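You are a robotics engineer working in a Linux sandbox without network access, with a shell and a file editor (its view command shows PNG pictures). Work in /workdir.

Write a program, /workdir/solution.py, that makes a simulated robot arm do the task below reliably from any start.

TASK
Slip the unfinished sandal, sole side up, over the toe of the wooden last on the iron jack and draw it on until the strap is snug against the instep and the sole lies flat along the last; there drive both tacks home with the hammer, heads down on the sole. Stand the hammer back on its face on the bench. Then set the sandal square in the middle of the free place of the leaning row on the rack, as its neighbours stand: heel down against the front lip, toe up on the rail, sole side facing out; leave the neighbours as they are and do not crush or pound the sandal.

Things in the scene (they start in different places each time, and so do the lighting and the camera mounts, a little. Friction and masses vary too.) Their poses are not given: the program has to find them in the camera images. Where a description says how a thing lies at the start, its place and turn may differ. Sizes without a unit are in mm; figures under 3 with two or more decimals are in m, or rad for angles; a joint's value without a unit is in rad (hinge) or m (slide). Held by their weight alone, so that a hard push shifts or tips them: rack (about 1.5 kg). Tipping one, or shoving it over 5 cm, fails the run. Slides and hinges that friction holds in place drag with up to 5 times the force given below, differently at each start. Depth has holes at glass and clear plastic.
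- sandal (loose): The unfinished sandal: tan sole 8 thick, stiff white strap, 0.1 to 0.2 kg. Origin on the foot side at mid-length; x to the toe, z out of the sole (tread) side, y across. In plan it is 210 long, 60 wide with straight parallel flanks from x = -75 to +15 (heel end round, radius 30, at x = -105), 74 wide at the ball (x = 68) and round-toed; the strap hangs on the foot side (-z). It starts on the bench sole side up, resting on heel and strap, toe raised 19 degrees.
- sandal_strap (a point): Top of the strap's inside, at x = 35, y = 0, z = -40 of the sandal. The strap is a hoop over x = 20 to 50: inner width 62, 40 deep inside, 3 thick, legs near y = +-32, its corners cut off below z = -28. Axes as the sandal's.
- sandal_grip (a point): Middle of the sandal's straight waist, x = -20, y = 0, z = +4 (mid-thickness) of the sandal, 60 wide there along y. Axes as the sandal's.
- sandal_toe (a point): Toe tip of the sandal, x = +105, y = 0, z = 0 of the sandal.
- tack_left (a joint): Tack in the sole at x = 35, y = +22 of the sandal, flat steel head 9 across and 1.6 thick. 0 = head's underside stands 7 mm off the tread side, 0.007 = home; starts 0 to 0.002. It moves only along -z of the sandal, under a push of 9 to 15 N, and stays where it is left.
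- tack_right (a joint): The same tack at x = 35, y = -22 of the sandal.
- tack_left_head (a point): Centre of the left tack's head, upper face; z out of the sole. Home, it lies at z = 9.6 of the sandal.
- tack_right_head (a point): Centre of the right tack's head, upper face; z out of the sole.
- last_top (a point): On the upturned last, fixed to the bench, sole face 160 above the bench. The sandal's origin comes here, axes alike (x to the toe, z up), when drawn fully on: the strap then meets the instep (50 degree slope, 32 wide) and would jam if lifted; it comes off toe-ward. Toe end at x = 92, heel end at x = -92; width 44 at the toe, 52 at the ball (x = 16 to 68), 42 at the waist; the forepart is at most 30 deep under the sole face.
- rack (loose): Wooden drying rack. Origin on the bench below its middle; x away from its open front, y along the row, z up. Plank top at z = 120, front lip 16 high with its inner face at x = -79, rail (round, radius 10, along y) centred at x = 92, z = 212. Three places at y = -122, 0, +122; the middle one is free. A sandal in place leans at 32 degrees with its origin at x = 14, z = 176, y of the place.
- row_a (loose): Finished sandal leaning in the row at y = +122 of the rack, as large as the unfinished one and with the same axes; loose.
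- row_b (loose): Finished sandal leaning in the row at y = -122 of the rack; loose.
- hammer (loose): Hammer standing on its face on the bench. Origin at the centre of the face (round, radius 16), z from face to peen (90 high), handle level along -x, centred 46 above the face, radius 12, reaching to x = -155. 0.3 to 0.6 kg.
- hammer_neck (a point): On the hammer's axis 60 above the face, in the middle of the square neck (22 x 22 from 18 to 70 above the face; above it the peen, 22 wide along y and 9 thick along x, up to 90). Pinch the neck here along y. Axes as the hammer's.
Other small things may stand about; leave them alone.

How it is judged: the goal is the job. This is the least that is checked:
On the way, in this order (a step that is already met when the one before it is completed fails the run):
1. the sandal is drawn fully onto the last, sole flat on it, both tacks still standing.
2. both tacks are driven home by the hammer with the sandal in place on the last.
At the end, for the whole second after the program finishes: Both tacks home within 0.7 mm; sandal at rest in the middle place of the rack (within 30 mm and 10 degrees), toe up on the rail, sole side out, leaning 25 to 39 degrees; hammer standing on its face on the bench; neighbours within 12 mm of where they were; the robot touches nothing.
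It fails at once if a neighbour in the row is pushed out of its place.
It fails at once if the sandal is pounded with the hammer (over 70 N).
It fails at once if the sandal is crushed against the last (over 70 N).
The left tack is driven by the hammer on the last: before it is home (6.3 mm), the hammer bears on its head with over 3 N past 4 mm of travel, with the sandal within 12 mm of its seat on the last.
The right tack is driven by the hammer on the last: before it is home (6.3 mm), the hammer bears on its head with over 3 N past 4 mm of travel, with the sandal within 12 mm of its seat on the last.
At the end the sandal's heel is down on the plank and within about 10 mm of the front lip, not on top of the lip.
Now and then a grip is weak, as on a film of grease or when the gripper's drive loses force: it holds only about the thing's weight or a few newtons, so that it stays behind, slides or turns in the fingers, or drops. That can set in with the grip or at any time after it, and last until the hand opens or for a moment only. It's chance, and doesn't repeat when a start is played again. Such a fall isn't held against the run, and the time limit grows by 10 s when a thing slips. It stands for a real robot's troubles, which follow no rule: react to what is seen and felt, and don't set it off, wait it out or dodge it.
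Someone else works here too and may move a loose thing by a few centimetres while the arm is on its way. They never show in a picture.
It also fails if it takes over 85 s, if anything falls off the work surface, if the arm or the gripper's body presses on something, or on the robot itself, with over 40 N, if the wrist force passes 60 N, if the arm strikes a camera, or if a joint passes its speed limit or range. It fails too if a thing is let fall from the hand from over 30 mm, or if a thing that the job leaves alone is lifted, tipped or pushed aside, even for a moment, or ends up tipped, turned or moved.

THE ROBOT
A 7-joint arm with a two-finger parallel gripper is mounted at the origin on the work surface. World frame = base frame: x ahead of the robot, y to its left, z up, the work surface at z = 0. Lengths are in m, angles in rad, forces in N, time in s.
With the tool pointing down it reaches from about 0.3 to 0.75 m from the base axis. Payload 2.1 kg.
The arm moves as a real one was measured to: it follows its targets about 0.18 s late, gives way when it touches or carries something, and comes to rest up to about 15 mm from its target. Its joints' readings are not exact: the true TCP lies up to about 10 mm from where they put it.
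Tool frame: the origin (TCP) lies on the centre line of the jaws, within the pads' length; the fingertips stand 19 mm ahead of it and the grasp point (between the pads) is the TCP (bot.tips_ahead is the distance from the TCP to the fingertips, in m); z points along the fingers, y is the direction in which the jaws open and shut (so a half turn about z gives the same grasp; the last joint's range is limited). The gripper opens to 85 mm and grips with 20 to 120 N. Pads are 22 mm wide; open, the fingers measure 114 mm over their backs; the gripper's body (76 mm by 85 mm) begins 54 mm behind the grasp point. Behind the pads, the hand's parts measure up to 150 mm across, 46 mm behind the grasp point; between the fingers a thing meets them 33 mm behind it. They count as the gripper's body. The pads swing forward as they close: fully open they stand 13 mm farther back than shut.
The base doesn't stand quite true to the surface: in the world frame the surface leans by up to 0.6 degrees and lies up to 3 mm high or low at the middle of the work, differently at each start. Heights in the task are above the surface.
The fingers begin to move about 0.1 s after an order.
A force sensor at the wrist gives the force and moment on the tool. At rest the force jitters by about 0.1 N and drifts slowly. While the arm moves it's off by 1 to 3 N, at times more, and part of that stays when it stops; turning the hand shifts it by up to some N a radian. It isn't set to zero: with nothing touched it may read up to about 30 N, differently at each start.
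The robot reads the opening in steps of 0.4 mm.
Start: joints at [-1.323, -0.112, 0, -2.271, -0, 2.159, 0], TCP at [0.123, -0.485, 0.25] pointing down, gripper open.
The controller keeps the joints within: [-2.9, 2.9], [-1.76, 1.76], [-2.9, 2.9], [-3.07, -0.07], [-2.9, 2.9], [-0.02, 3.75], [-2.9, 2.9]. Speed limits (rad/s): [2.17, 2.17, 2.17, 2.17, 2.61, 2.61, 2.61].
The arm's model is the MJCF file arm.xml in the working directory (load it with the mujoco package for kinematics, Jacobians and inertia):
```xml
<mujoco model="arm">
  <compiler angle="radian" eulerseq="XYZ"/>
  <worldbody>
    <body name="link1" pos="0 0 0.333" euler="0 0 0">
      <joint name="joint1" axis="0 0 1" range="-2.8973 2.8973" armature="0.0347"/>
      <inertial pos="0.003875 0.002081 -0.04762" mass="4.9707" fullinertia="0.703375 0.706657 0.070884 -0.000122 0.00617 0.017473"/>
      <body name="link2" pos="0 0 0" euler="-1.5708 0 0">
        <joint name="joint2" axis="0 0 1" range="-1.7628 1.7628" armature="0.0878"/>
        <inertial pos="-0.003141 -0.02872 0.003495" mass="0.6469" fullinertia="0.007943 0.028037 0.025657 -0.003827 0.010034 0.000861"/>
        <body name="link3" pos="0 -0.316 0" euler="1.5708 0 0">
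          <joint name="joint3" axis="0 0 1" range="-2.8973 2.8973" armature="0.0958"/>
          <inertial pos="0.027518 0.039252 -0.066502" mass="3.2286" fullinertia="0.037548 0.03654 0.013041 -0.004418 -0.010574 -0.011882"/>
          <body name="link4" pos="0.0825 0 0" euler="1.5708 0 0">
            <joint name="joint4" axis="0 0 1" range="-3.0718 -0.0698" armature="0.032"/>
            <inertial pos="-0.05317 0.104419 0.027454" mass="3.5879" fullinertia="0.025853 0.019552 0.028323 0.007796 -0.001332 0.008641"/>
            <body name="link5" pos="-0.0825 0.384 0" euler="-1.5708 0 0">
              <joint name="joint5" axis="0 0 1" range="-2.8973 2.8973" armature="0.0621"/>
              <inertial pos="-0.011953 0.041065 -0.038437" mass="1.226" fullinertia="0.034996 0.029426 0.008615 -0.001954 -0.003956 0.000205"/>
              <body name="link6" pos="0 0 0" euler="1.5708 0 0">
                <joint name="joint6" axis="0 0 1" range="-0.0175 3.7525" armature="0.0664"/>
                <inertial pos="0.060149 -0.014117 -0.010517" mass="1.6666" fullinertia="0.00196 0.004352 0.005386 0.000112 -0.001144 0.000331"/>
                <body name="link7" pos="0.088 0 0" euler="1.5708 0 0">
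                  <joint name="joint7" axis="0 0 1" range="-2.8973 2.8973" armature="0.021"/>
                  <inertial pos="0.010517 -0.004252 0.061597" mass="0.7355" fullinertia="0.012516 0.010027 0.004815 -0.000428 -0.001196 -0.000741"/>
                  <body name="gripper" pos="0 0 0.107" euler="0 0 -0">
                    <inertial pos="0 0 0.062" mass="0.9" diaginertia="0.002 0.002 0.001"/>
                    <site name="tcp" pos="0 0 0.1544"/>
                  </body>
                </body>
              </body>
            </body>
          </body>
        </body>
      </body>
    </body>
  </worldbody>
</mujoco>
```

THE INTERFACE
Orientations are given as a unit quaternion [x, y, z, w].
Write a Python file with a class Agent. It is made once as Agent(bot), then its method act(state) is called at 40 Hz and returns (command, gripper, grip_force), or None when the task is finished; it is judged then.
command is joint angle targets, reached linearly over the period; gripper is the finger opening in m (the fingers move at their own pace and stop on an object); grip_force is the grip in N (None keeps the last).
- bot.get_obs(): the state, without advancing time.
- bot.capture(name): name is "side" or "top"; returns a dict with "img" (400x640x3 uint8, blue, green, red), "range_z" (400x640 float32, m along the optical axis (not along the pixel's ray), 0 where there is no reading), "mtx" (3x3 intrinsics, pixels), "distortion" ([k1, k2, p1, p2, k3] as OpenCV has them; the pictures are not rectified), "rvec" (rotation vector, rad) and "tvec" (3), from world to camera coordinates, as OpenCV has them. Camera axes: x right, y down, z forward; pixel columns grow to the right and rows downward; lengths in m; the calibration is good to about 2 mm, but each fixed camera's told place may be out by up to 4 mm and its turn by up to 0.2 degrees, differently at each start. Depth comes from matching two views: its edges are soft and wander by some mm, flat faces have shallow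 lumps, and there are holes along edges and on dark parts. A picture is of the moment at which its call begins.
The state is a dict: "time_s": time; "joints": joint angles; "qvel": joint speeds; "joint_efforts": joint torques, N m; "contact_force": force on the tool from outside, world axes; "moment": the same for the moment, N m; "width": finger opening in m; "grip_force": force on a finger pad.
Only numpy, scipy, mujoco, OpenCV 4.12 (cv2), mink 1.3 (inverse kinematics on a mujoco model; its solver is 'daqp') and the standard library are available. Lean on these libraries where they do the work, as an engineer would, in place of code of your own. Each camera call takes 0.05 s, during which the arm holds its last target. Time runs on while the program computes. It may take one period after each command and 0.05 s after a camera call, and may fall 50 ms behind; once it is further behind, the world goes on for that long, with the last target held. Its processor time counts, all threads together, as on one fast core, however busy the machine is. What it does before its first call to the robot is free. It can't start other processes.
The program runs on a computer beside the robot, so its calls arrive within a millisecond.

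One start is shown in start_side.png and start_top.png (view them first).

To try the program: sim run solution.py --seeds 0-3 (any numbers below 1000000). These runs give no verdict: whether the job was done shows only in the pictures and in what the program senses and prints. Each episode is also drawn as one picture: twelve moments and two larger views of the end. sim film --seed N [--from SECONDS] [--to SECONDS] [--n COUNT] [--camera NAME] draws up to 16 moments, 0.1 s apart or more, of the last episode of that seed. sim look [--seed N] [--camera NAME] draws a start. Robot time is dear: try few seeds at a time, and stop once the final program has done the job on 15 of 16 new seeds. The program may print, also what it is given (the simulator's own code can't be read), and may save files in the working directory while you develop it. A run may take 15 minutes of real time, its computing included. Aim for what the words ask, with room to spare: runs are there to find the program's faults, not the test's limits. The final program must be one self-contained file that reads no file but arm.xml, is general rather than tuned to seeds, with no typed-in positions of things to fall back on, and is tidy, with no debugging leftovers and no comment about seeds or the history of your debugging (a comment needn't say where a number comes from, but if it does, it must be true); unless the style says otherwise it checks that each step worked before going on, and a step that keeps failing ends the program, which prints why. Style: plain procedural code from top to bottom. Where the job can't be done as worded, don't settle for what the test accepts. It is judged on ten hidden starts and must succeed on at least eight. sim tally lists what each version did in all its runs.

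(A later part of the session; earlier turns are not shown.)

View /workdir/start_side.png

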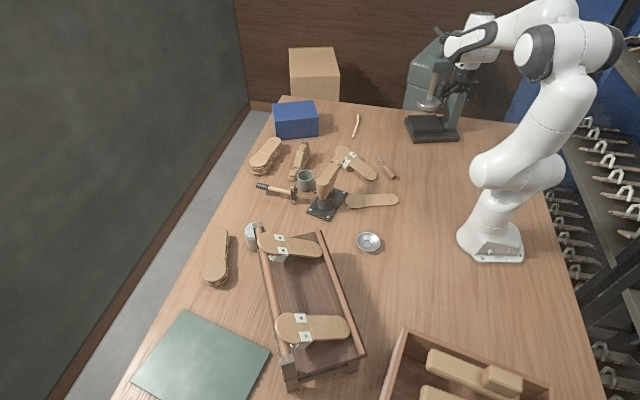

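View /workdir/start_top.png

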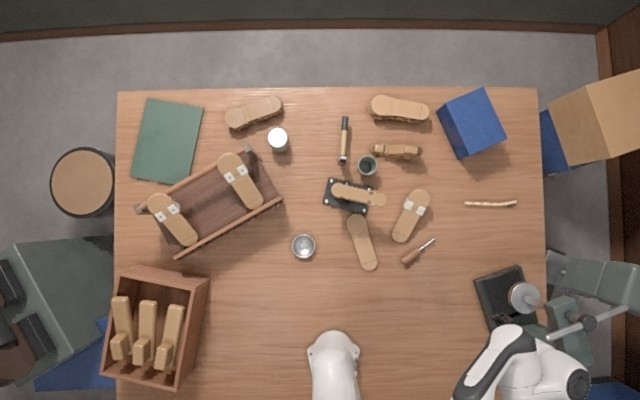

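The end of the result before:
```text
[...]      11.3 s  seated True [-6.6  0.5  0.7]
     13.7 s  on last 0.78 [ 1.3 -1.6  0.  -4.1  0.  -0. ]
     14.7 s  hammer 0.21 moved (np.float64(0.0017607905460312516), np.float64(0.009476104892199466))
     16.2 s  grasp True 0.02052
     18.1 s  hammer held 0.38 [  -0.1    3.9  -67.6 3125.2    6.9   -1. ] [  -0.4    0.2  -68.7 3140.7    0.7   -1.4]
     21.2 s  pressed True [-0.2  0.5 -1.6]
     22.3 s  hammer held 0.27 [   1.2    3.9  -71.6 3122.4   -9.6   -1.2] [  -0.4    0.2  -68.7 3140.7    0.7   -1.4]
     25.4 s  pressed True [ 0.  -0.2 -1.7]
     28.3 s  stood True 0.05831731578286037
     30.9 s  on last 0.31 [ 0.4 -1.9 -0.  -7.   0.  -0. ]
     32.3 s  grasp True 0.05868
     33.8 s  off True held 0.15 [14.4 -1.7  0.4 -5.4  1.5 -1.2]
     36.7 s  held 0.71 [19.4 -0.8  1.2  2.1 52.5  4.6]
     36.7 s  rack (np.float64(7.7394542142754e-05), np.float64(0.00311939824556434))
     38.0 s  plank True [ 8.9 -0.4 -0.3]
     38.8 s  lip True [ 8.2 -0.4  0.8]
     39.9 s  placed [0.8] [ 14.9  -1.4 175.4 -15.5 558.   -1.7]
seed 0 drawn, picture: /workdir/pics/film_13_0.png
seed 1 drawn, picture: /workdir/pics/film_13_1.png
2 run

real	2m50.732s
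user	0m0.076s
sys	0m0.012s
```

```bash
cd /workdir; cat > ov.py <<'E'
import sys
from lib import load,up
from solution import *
def views(C,i):
    return [make_view([c[1]],c[4]['levels'][c[0]]) for c in C[i:i+2]]
def crop(c,v,p,draw=(),h=50,s=4):
    u,w,_=project(v,np.array([p],float));u,w=int(u[0]),int(w[0]);im=cv2.copyMakeBorder(c[1]['img'],200,200,200,200,0)[w+200-h:w+200+h,u+200-h:u+200+h]
    im=cv2.resize(cv2.convertScaleAbs(im,alpha=130/np.median(c[1]['img'][150:330,200:460])),None,fx=s,fy=s,interpolation=cv2.INTER_CUBIC)
    for P,col in draw:
        for a,b in zip(*project(v,P)[:2]): cv2.circle(im,(int((a-u+h+.5)*s),int((b-w+h+.5)*s)),1,col,-1)
    cv2.putText(im,'%.1f'%c[2]['time_s'],(4,16),0,.6,(0,255,255),2);return im
def sheet(r,n=2,fn='pics/s.png'):
    while len(r)%n: r.append(r[0]*0)
    cv2.imwrite(fn,np.vstack([np.hstack(r[i:i+n]) for i in range(0,len(r),n)]))
class B:
    def get_obs(s): return dict(joints=np.array([-1.323,-.112,0,-2.271,0,2.159,0]),contact_force=np.zeros(3))
R=make_robot(B())
def at(c): R.base=c[3];R.state=c[2];return hand(R)
if __name__=='__main__':
    T,C,S=load(sys.argv[1]);a,b=(float(sys.argv[2]),float(sys.argv[3])) if len(sys.argv)>2 else(0,99);r=[]
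    for i in range(4,len(C)-1,2):
        if not a<=C[i][2]['time_s']<=b: continue
        V=views(C,i);H=at(C[i]);r.append(np.hstack([crop(C[i+k],V[k],H[:3,3],[(H[None,:3,3],(0,0,255))],h=55,s=3) for k in(0,1)]))
    sheet(r,3 if len(r)>8 else 2)
E
python ov.py 3378; python pl.py 3378 3 27
```

View /workdir/pics/s.png

View /workdir/pics/t.png

View /workdir/pics/film_13_1.png

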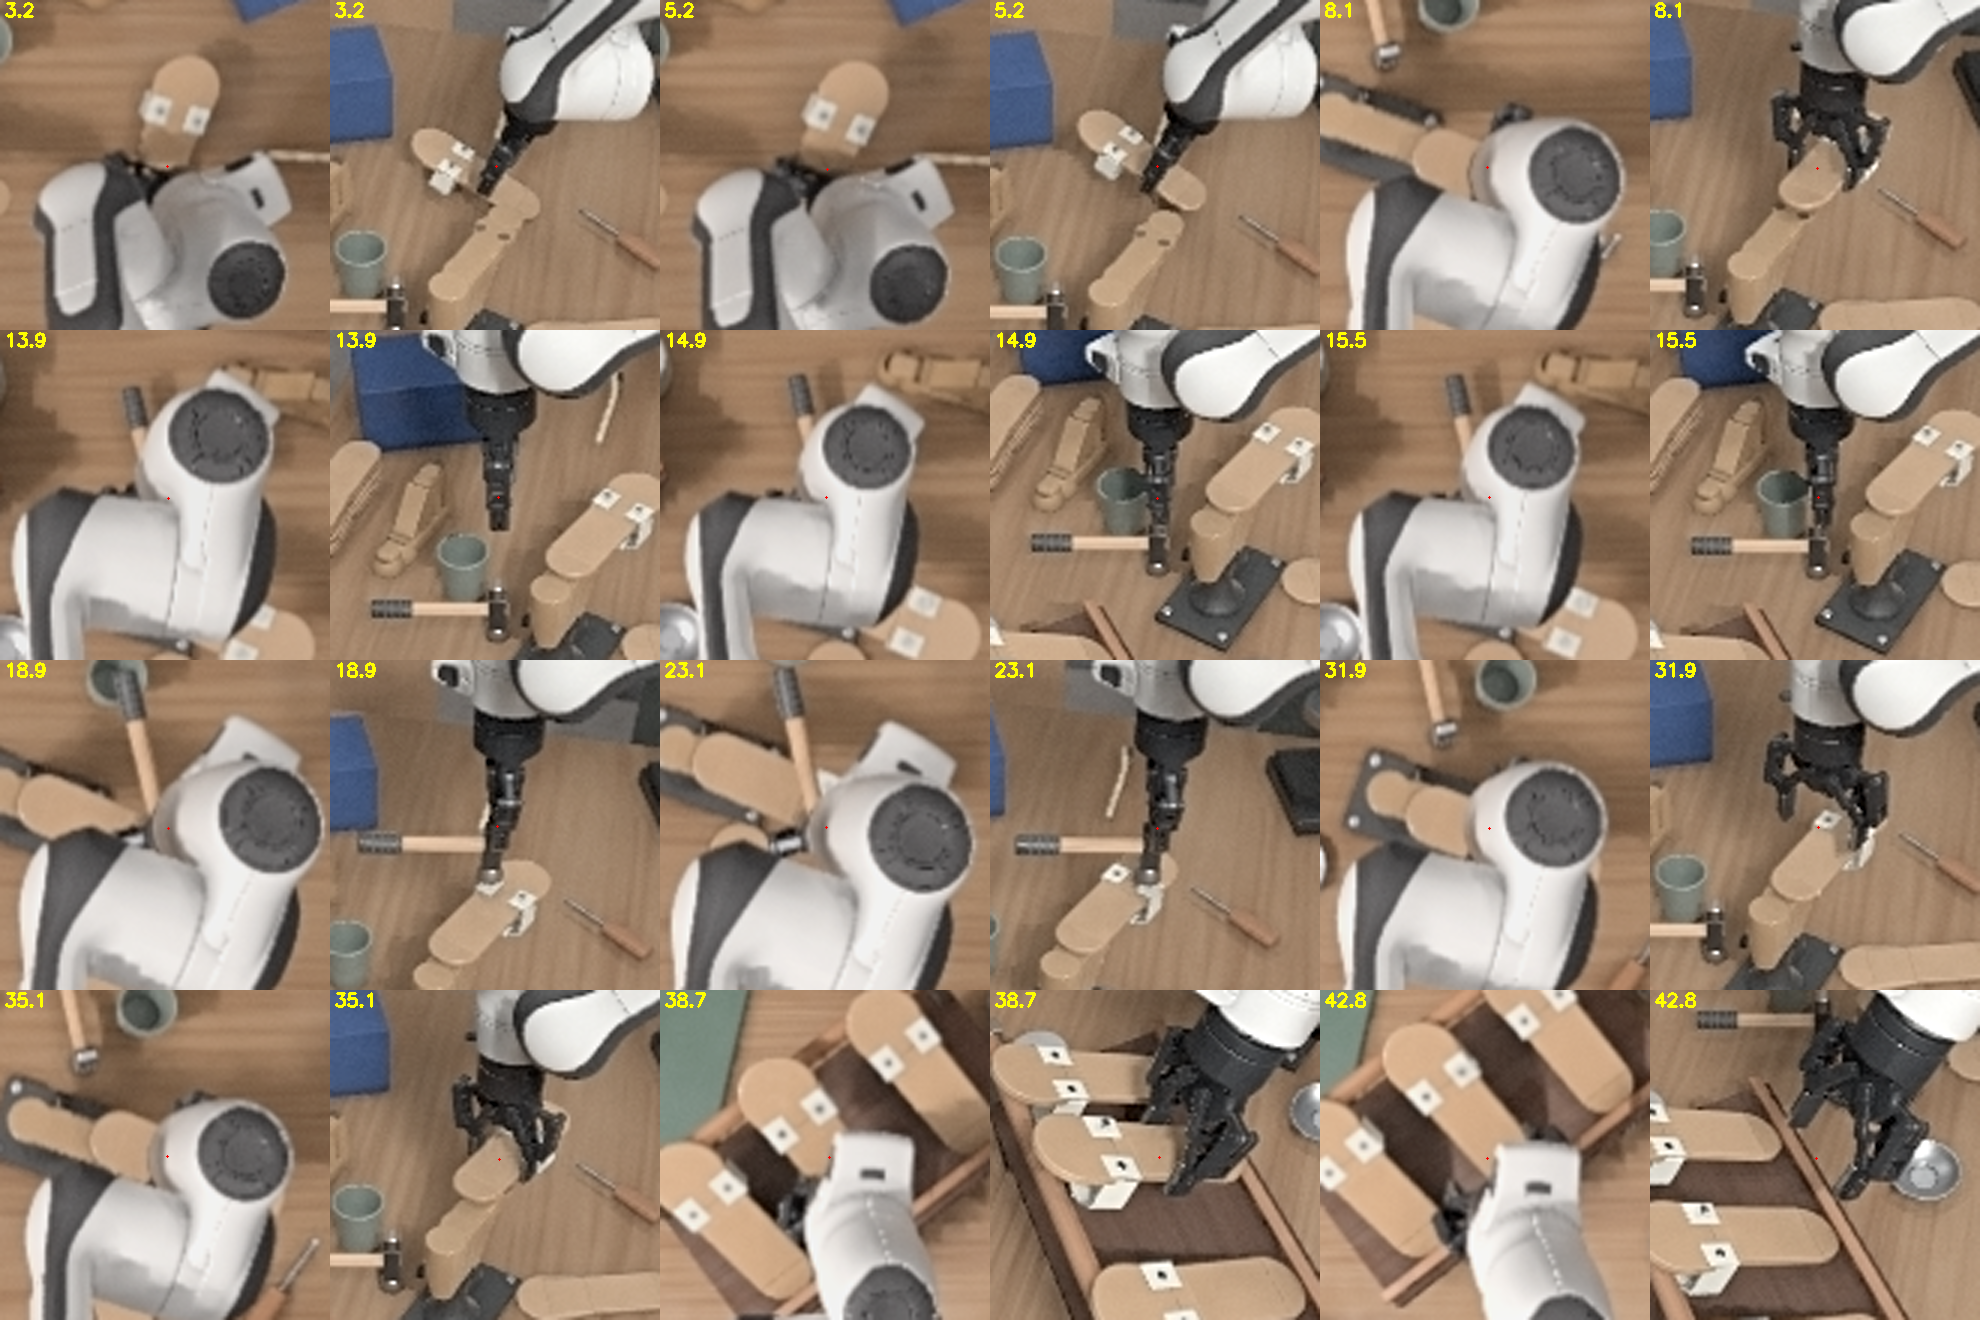

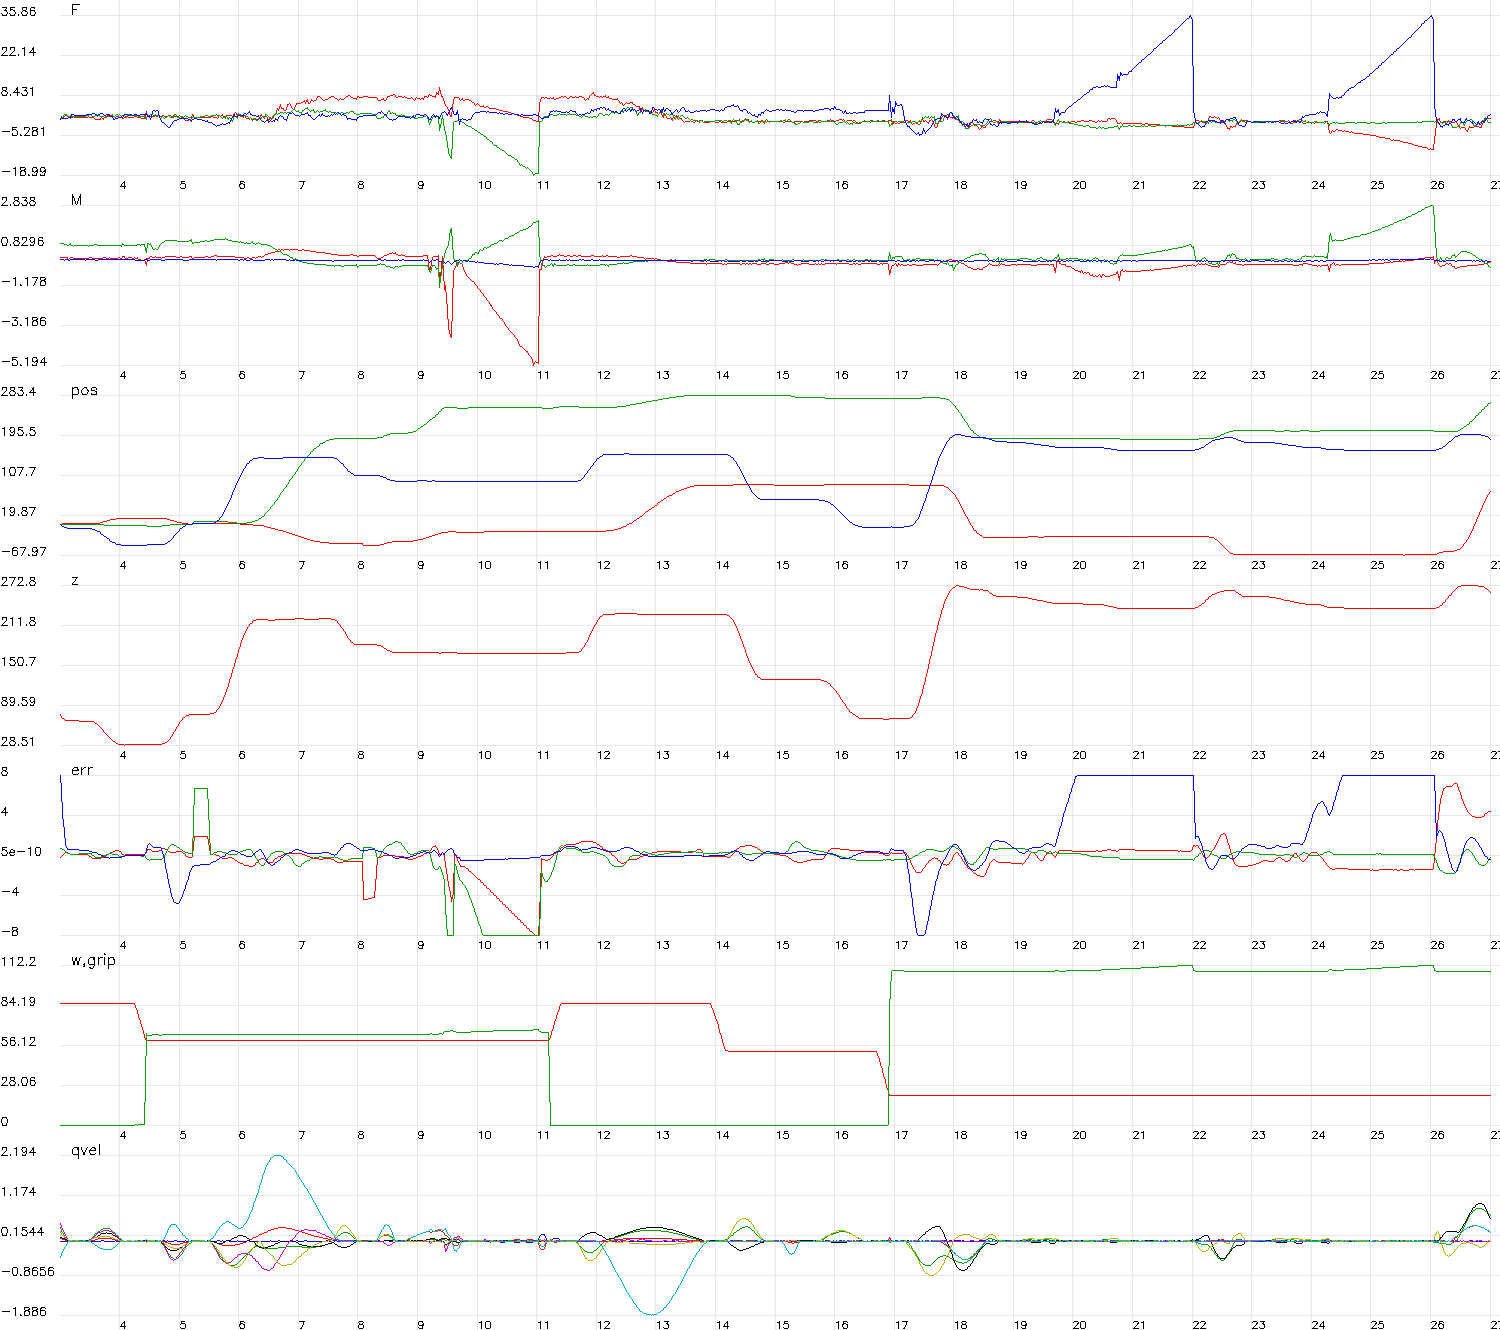

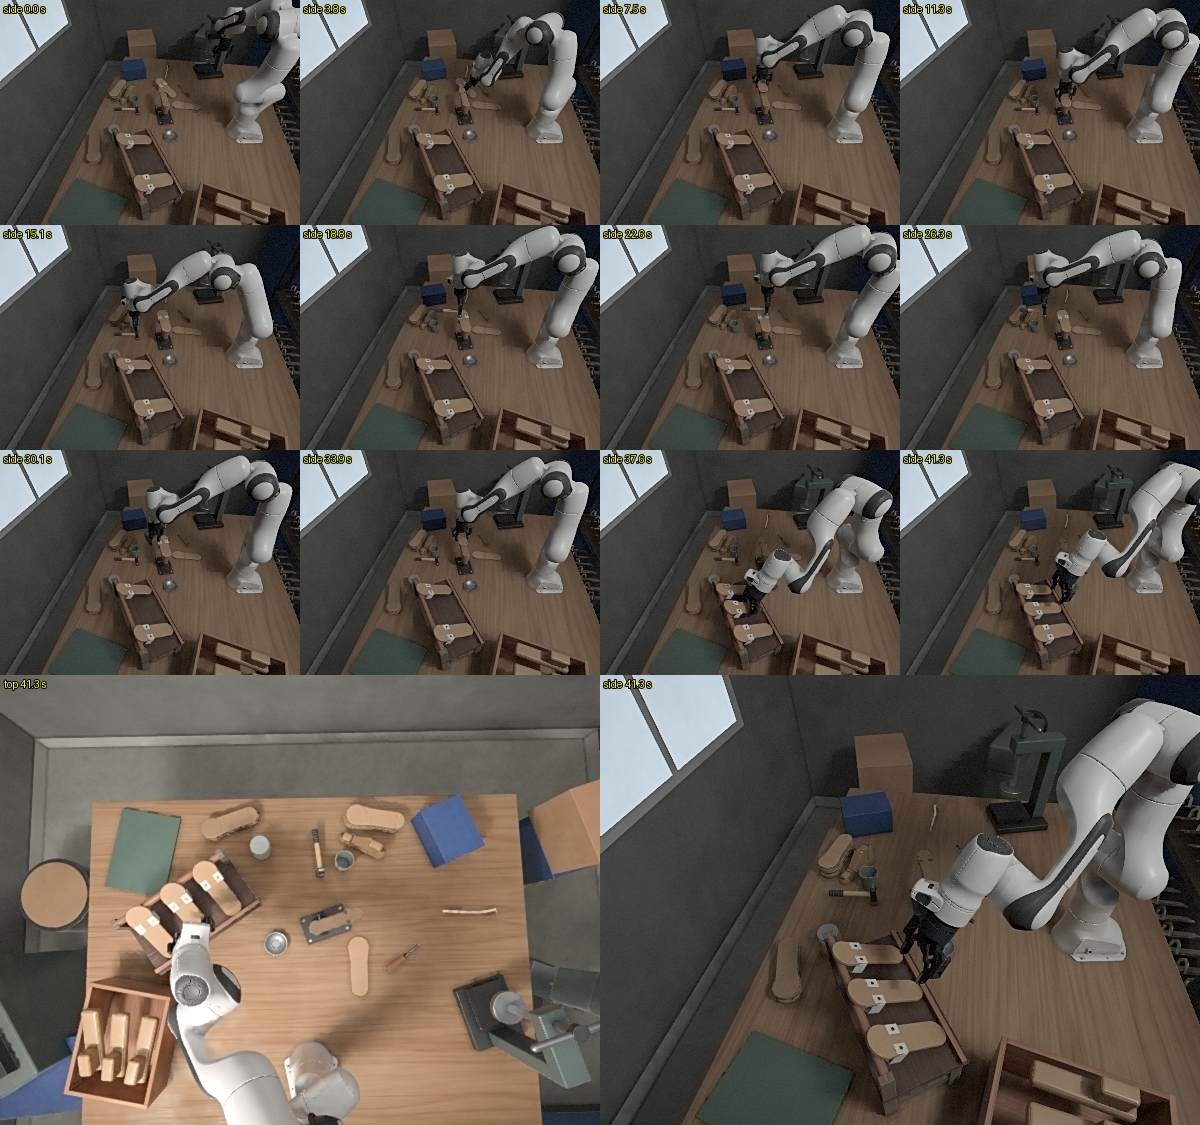

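```bash
cd /workdir; cat > v.py <<'E'
from ov import *
def pads(w):
    tip=-(np.sqrt(57.5**2-(37-(85.4-w)/2)**2)-44+5.8);P=[]
    for s in(1,-1):
        for x in(-11,11):
            for y in(w/2,w/2+7.5): P.append(grid([x],[s*y],np.linspace(tip,tip+37,6)))
    return np.vstack(P)
r=[]
for L in('3378','948'):
  T,C,S=load(L)
  for i in (4,8,12):
    V=views(C,i);H=at(C[i]);P=apply(H,pads(C[i][2]['width']*1e3))
    r.append(np.hstack([crop(C[i+k],V[k],H[:3,3]+[0,0,.02],[(P,(0,0,255))],h=30,s=8) for k in(0,1)]))
sheet(r,2)
T,C,S=load('948');r=[]
for i in (4,8,12):
    V=views(C,i);H=at(C[i]);v=V[1];u,w,z=project(v,H[None,:3,3]);u,w=int(u[0]),int(w[0])
    d=v.depth[w-45:w+25,u-35:u+35];im=cv2.applyColorMap(np.clip((d-z[0]+.15)/.3*255,0,255).astype(np.uint8),cv2.COLORMAP_TURBO);im[d==0]=0;r.append(up(im,6))
sheet(r,3,'pics/t.png')
E
python v.py
```

View /workdir/pics/s.png

View /workdir/pics/t.png

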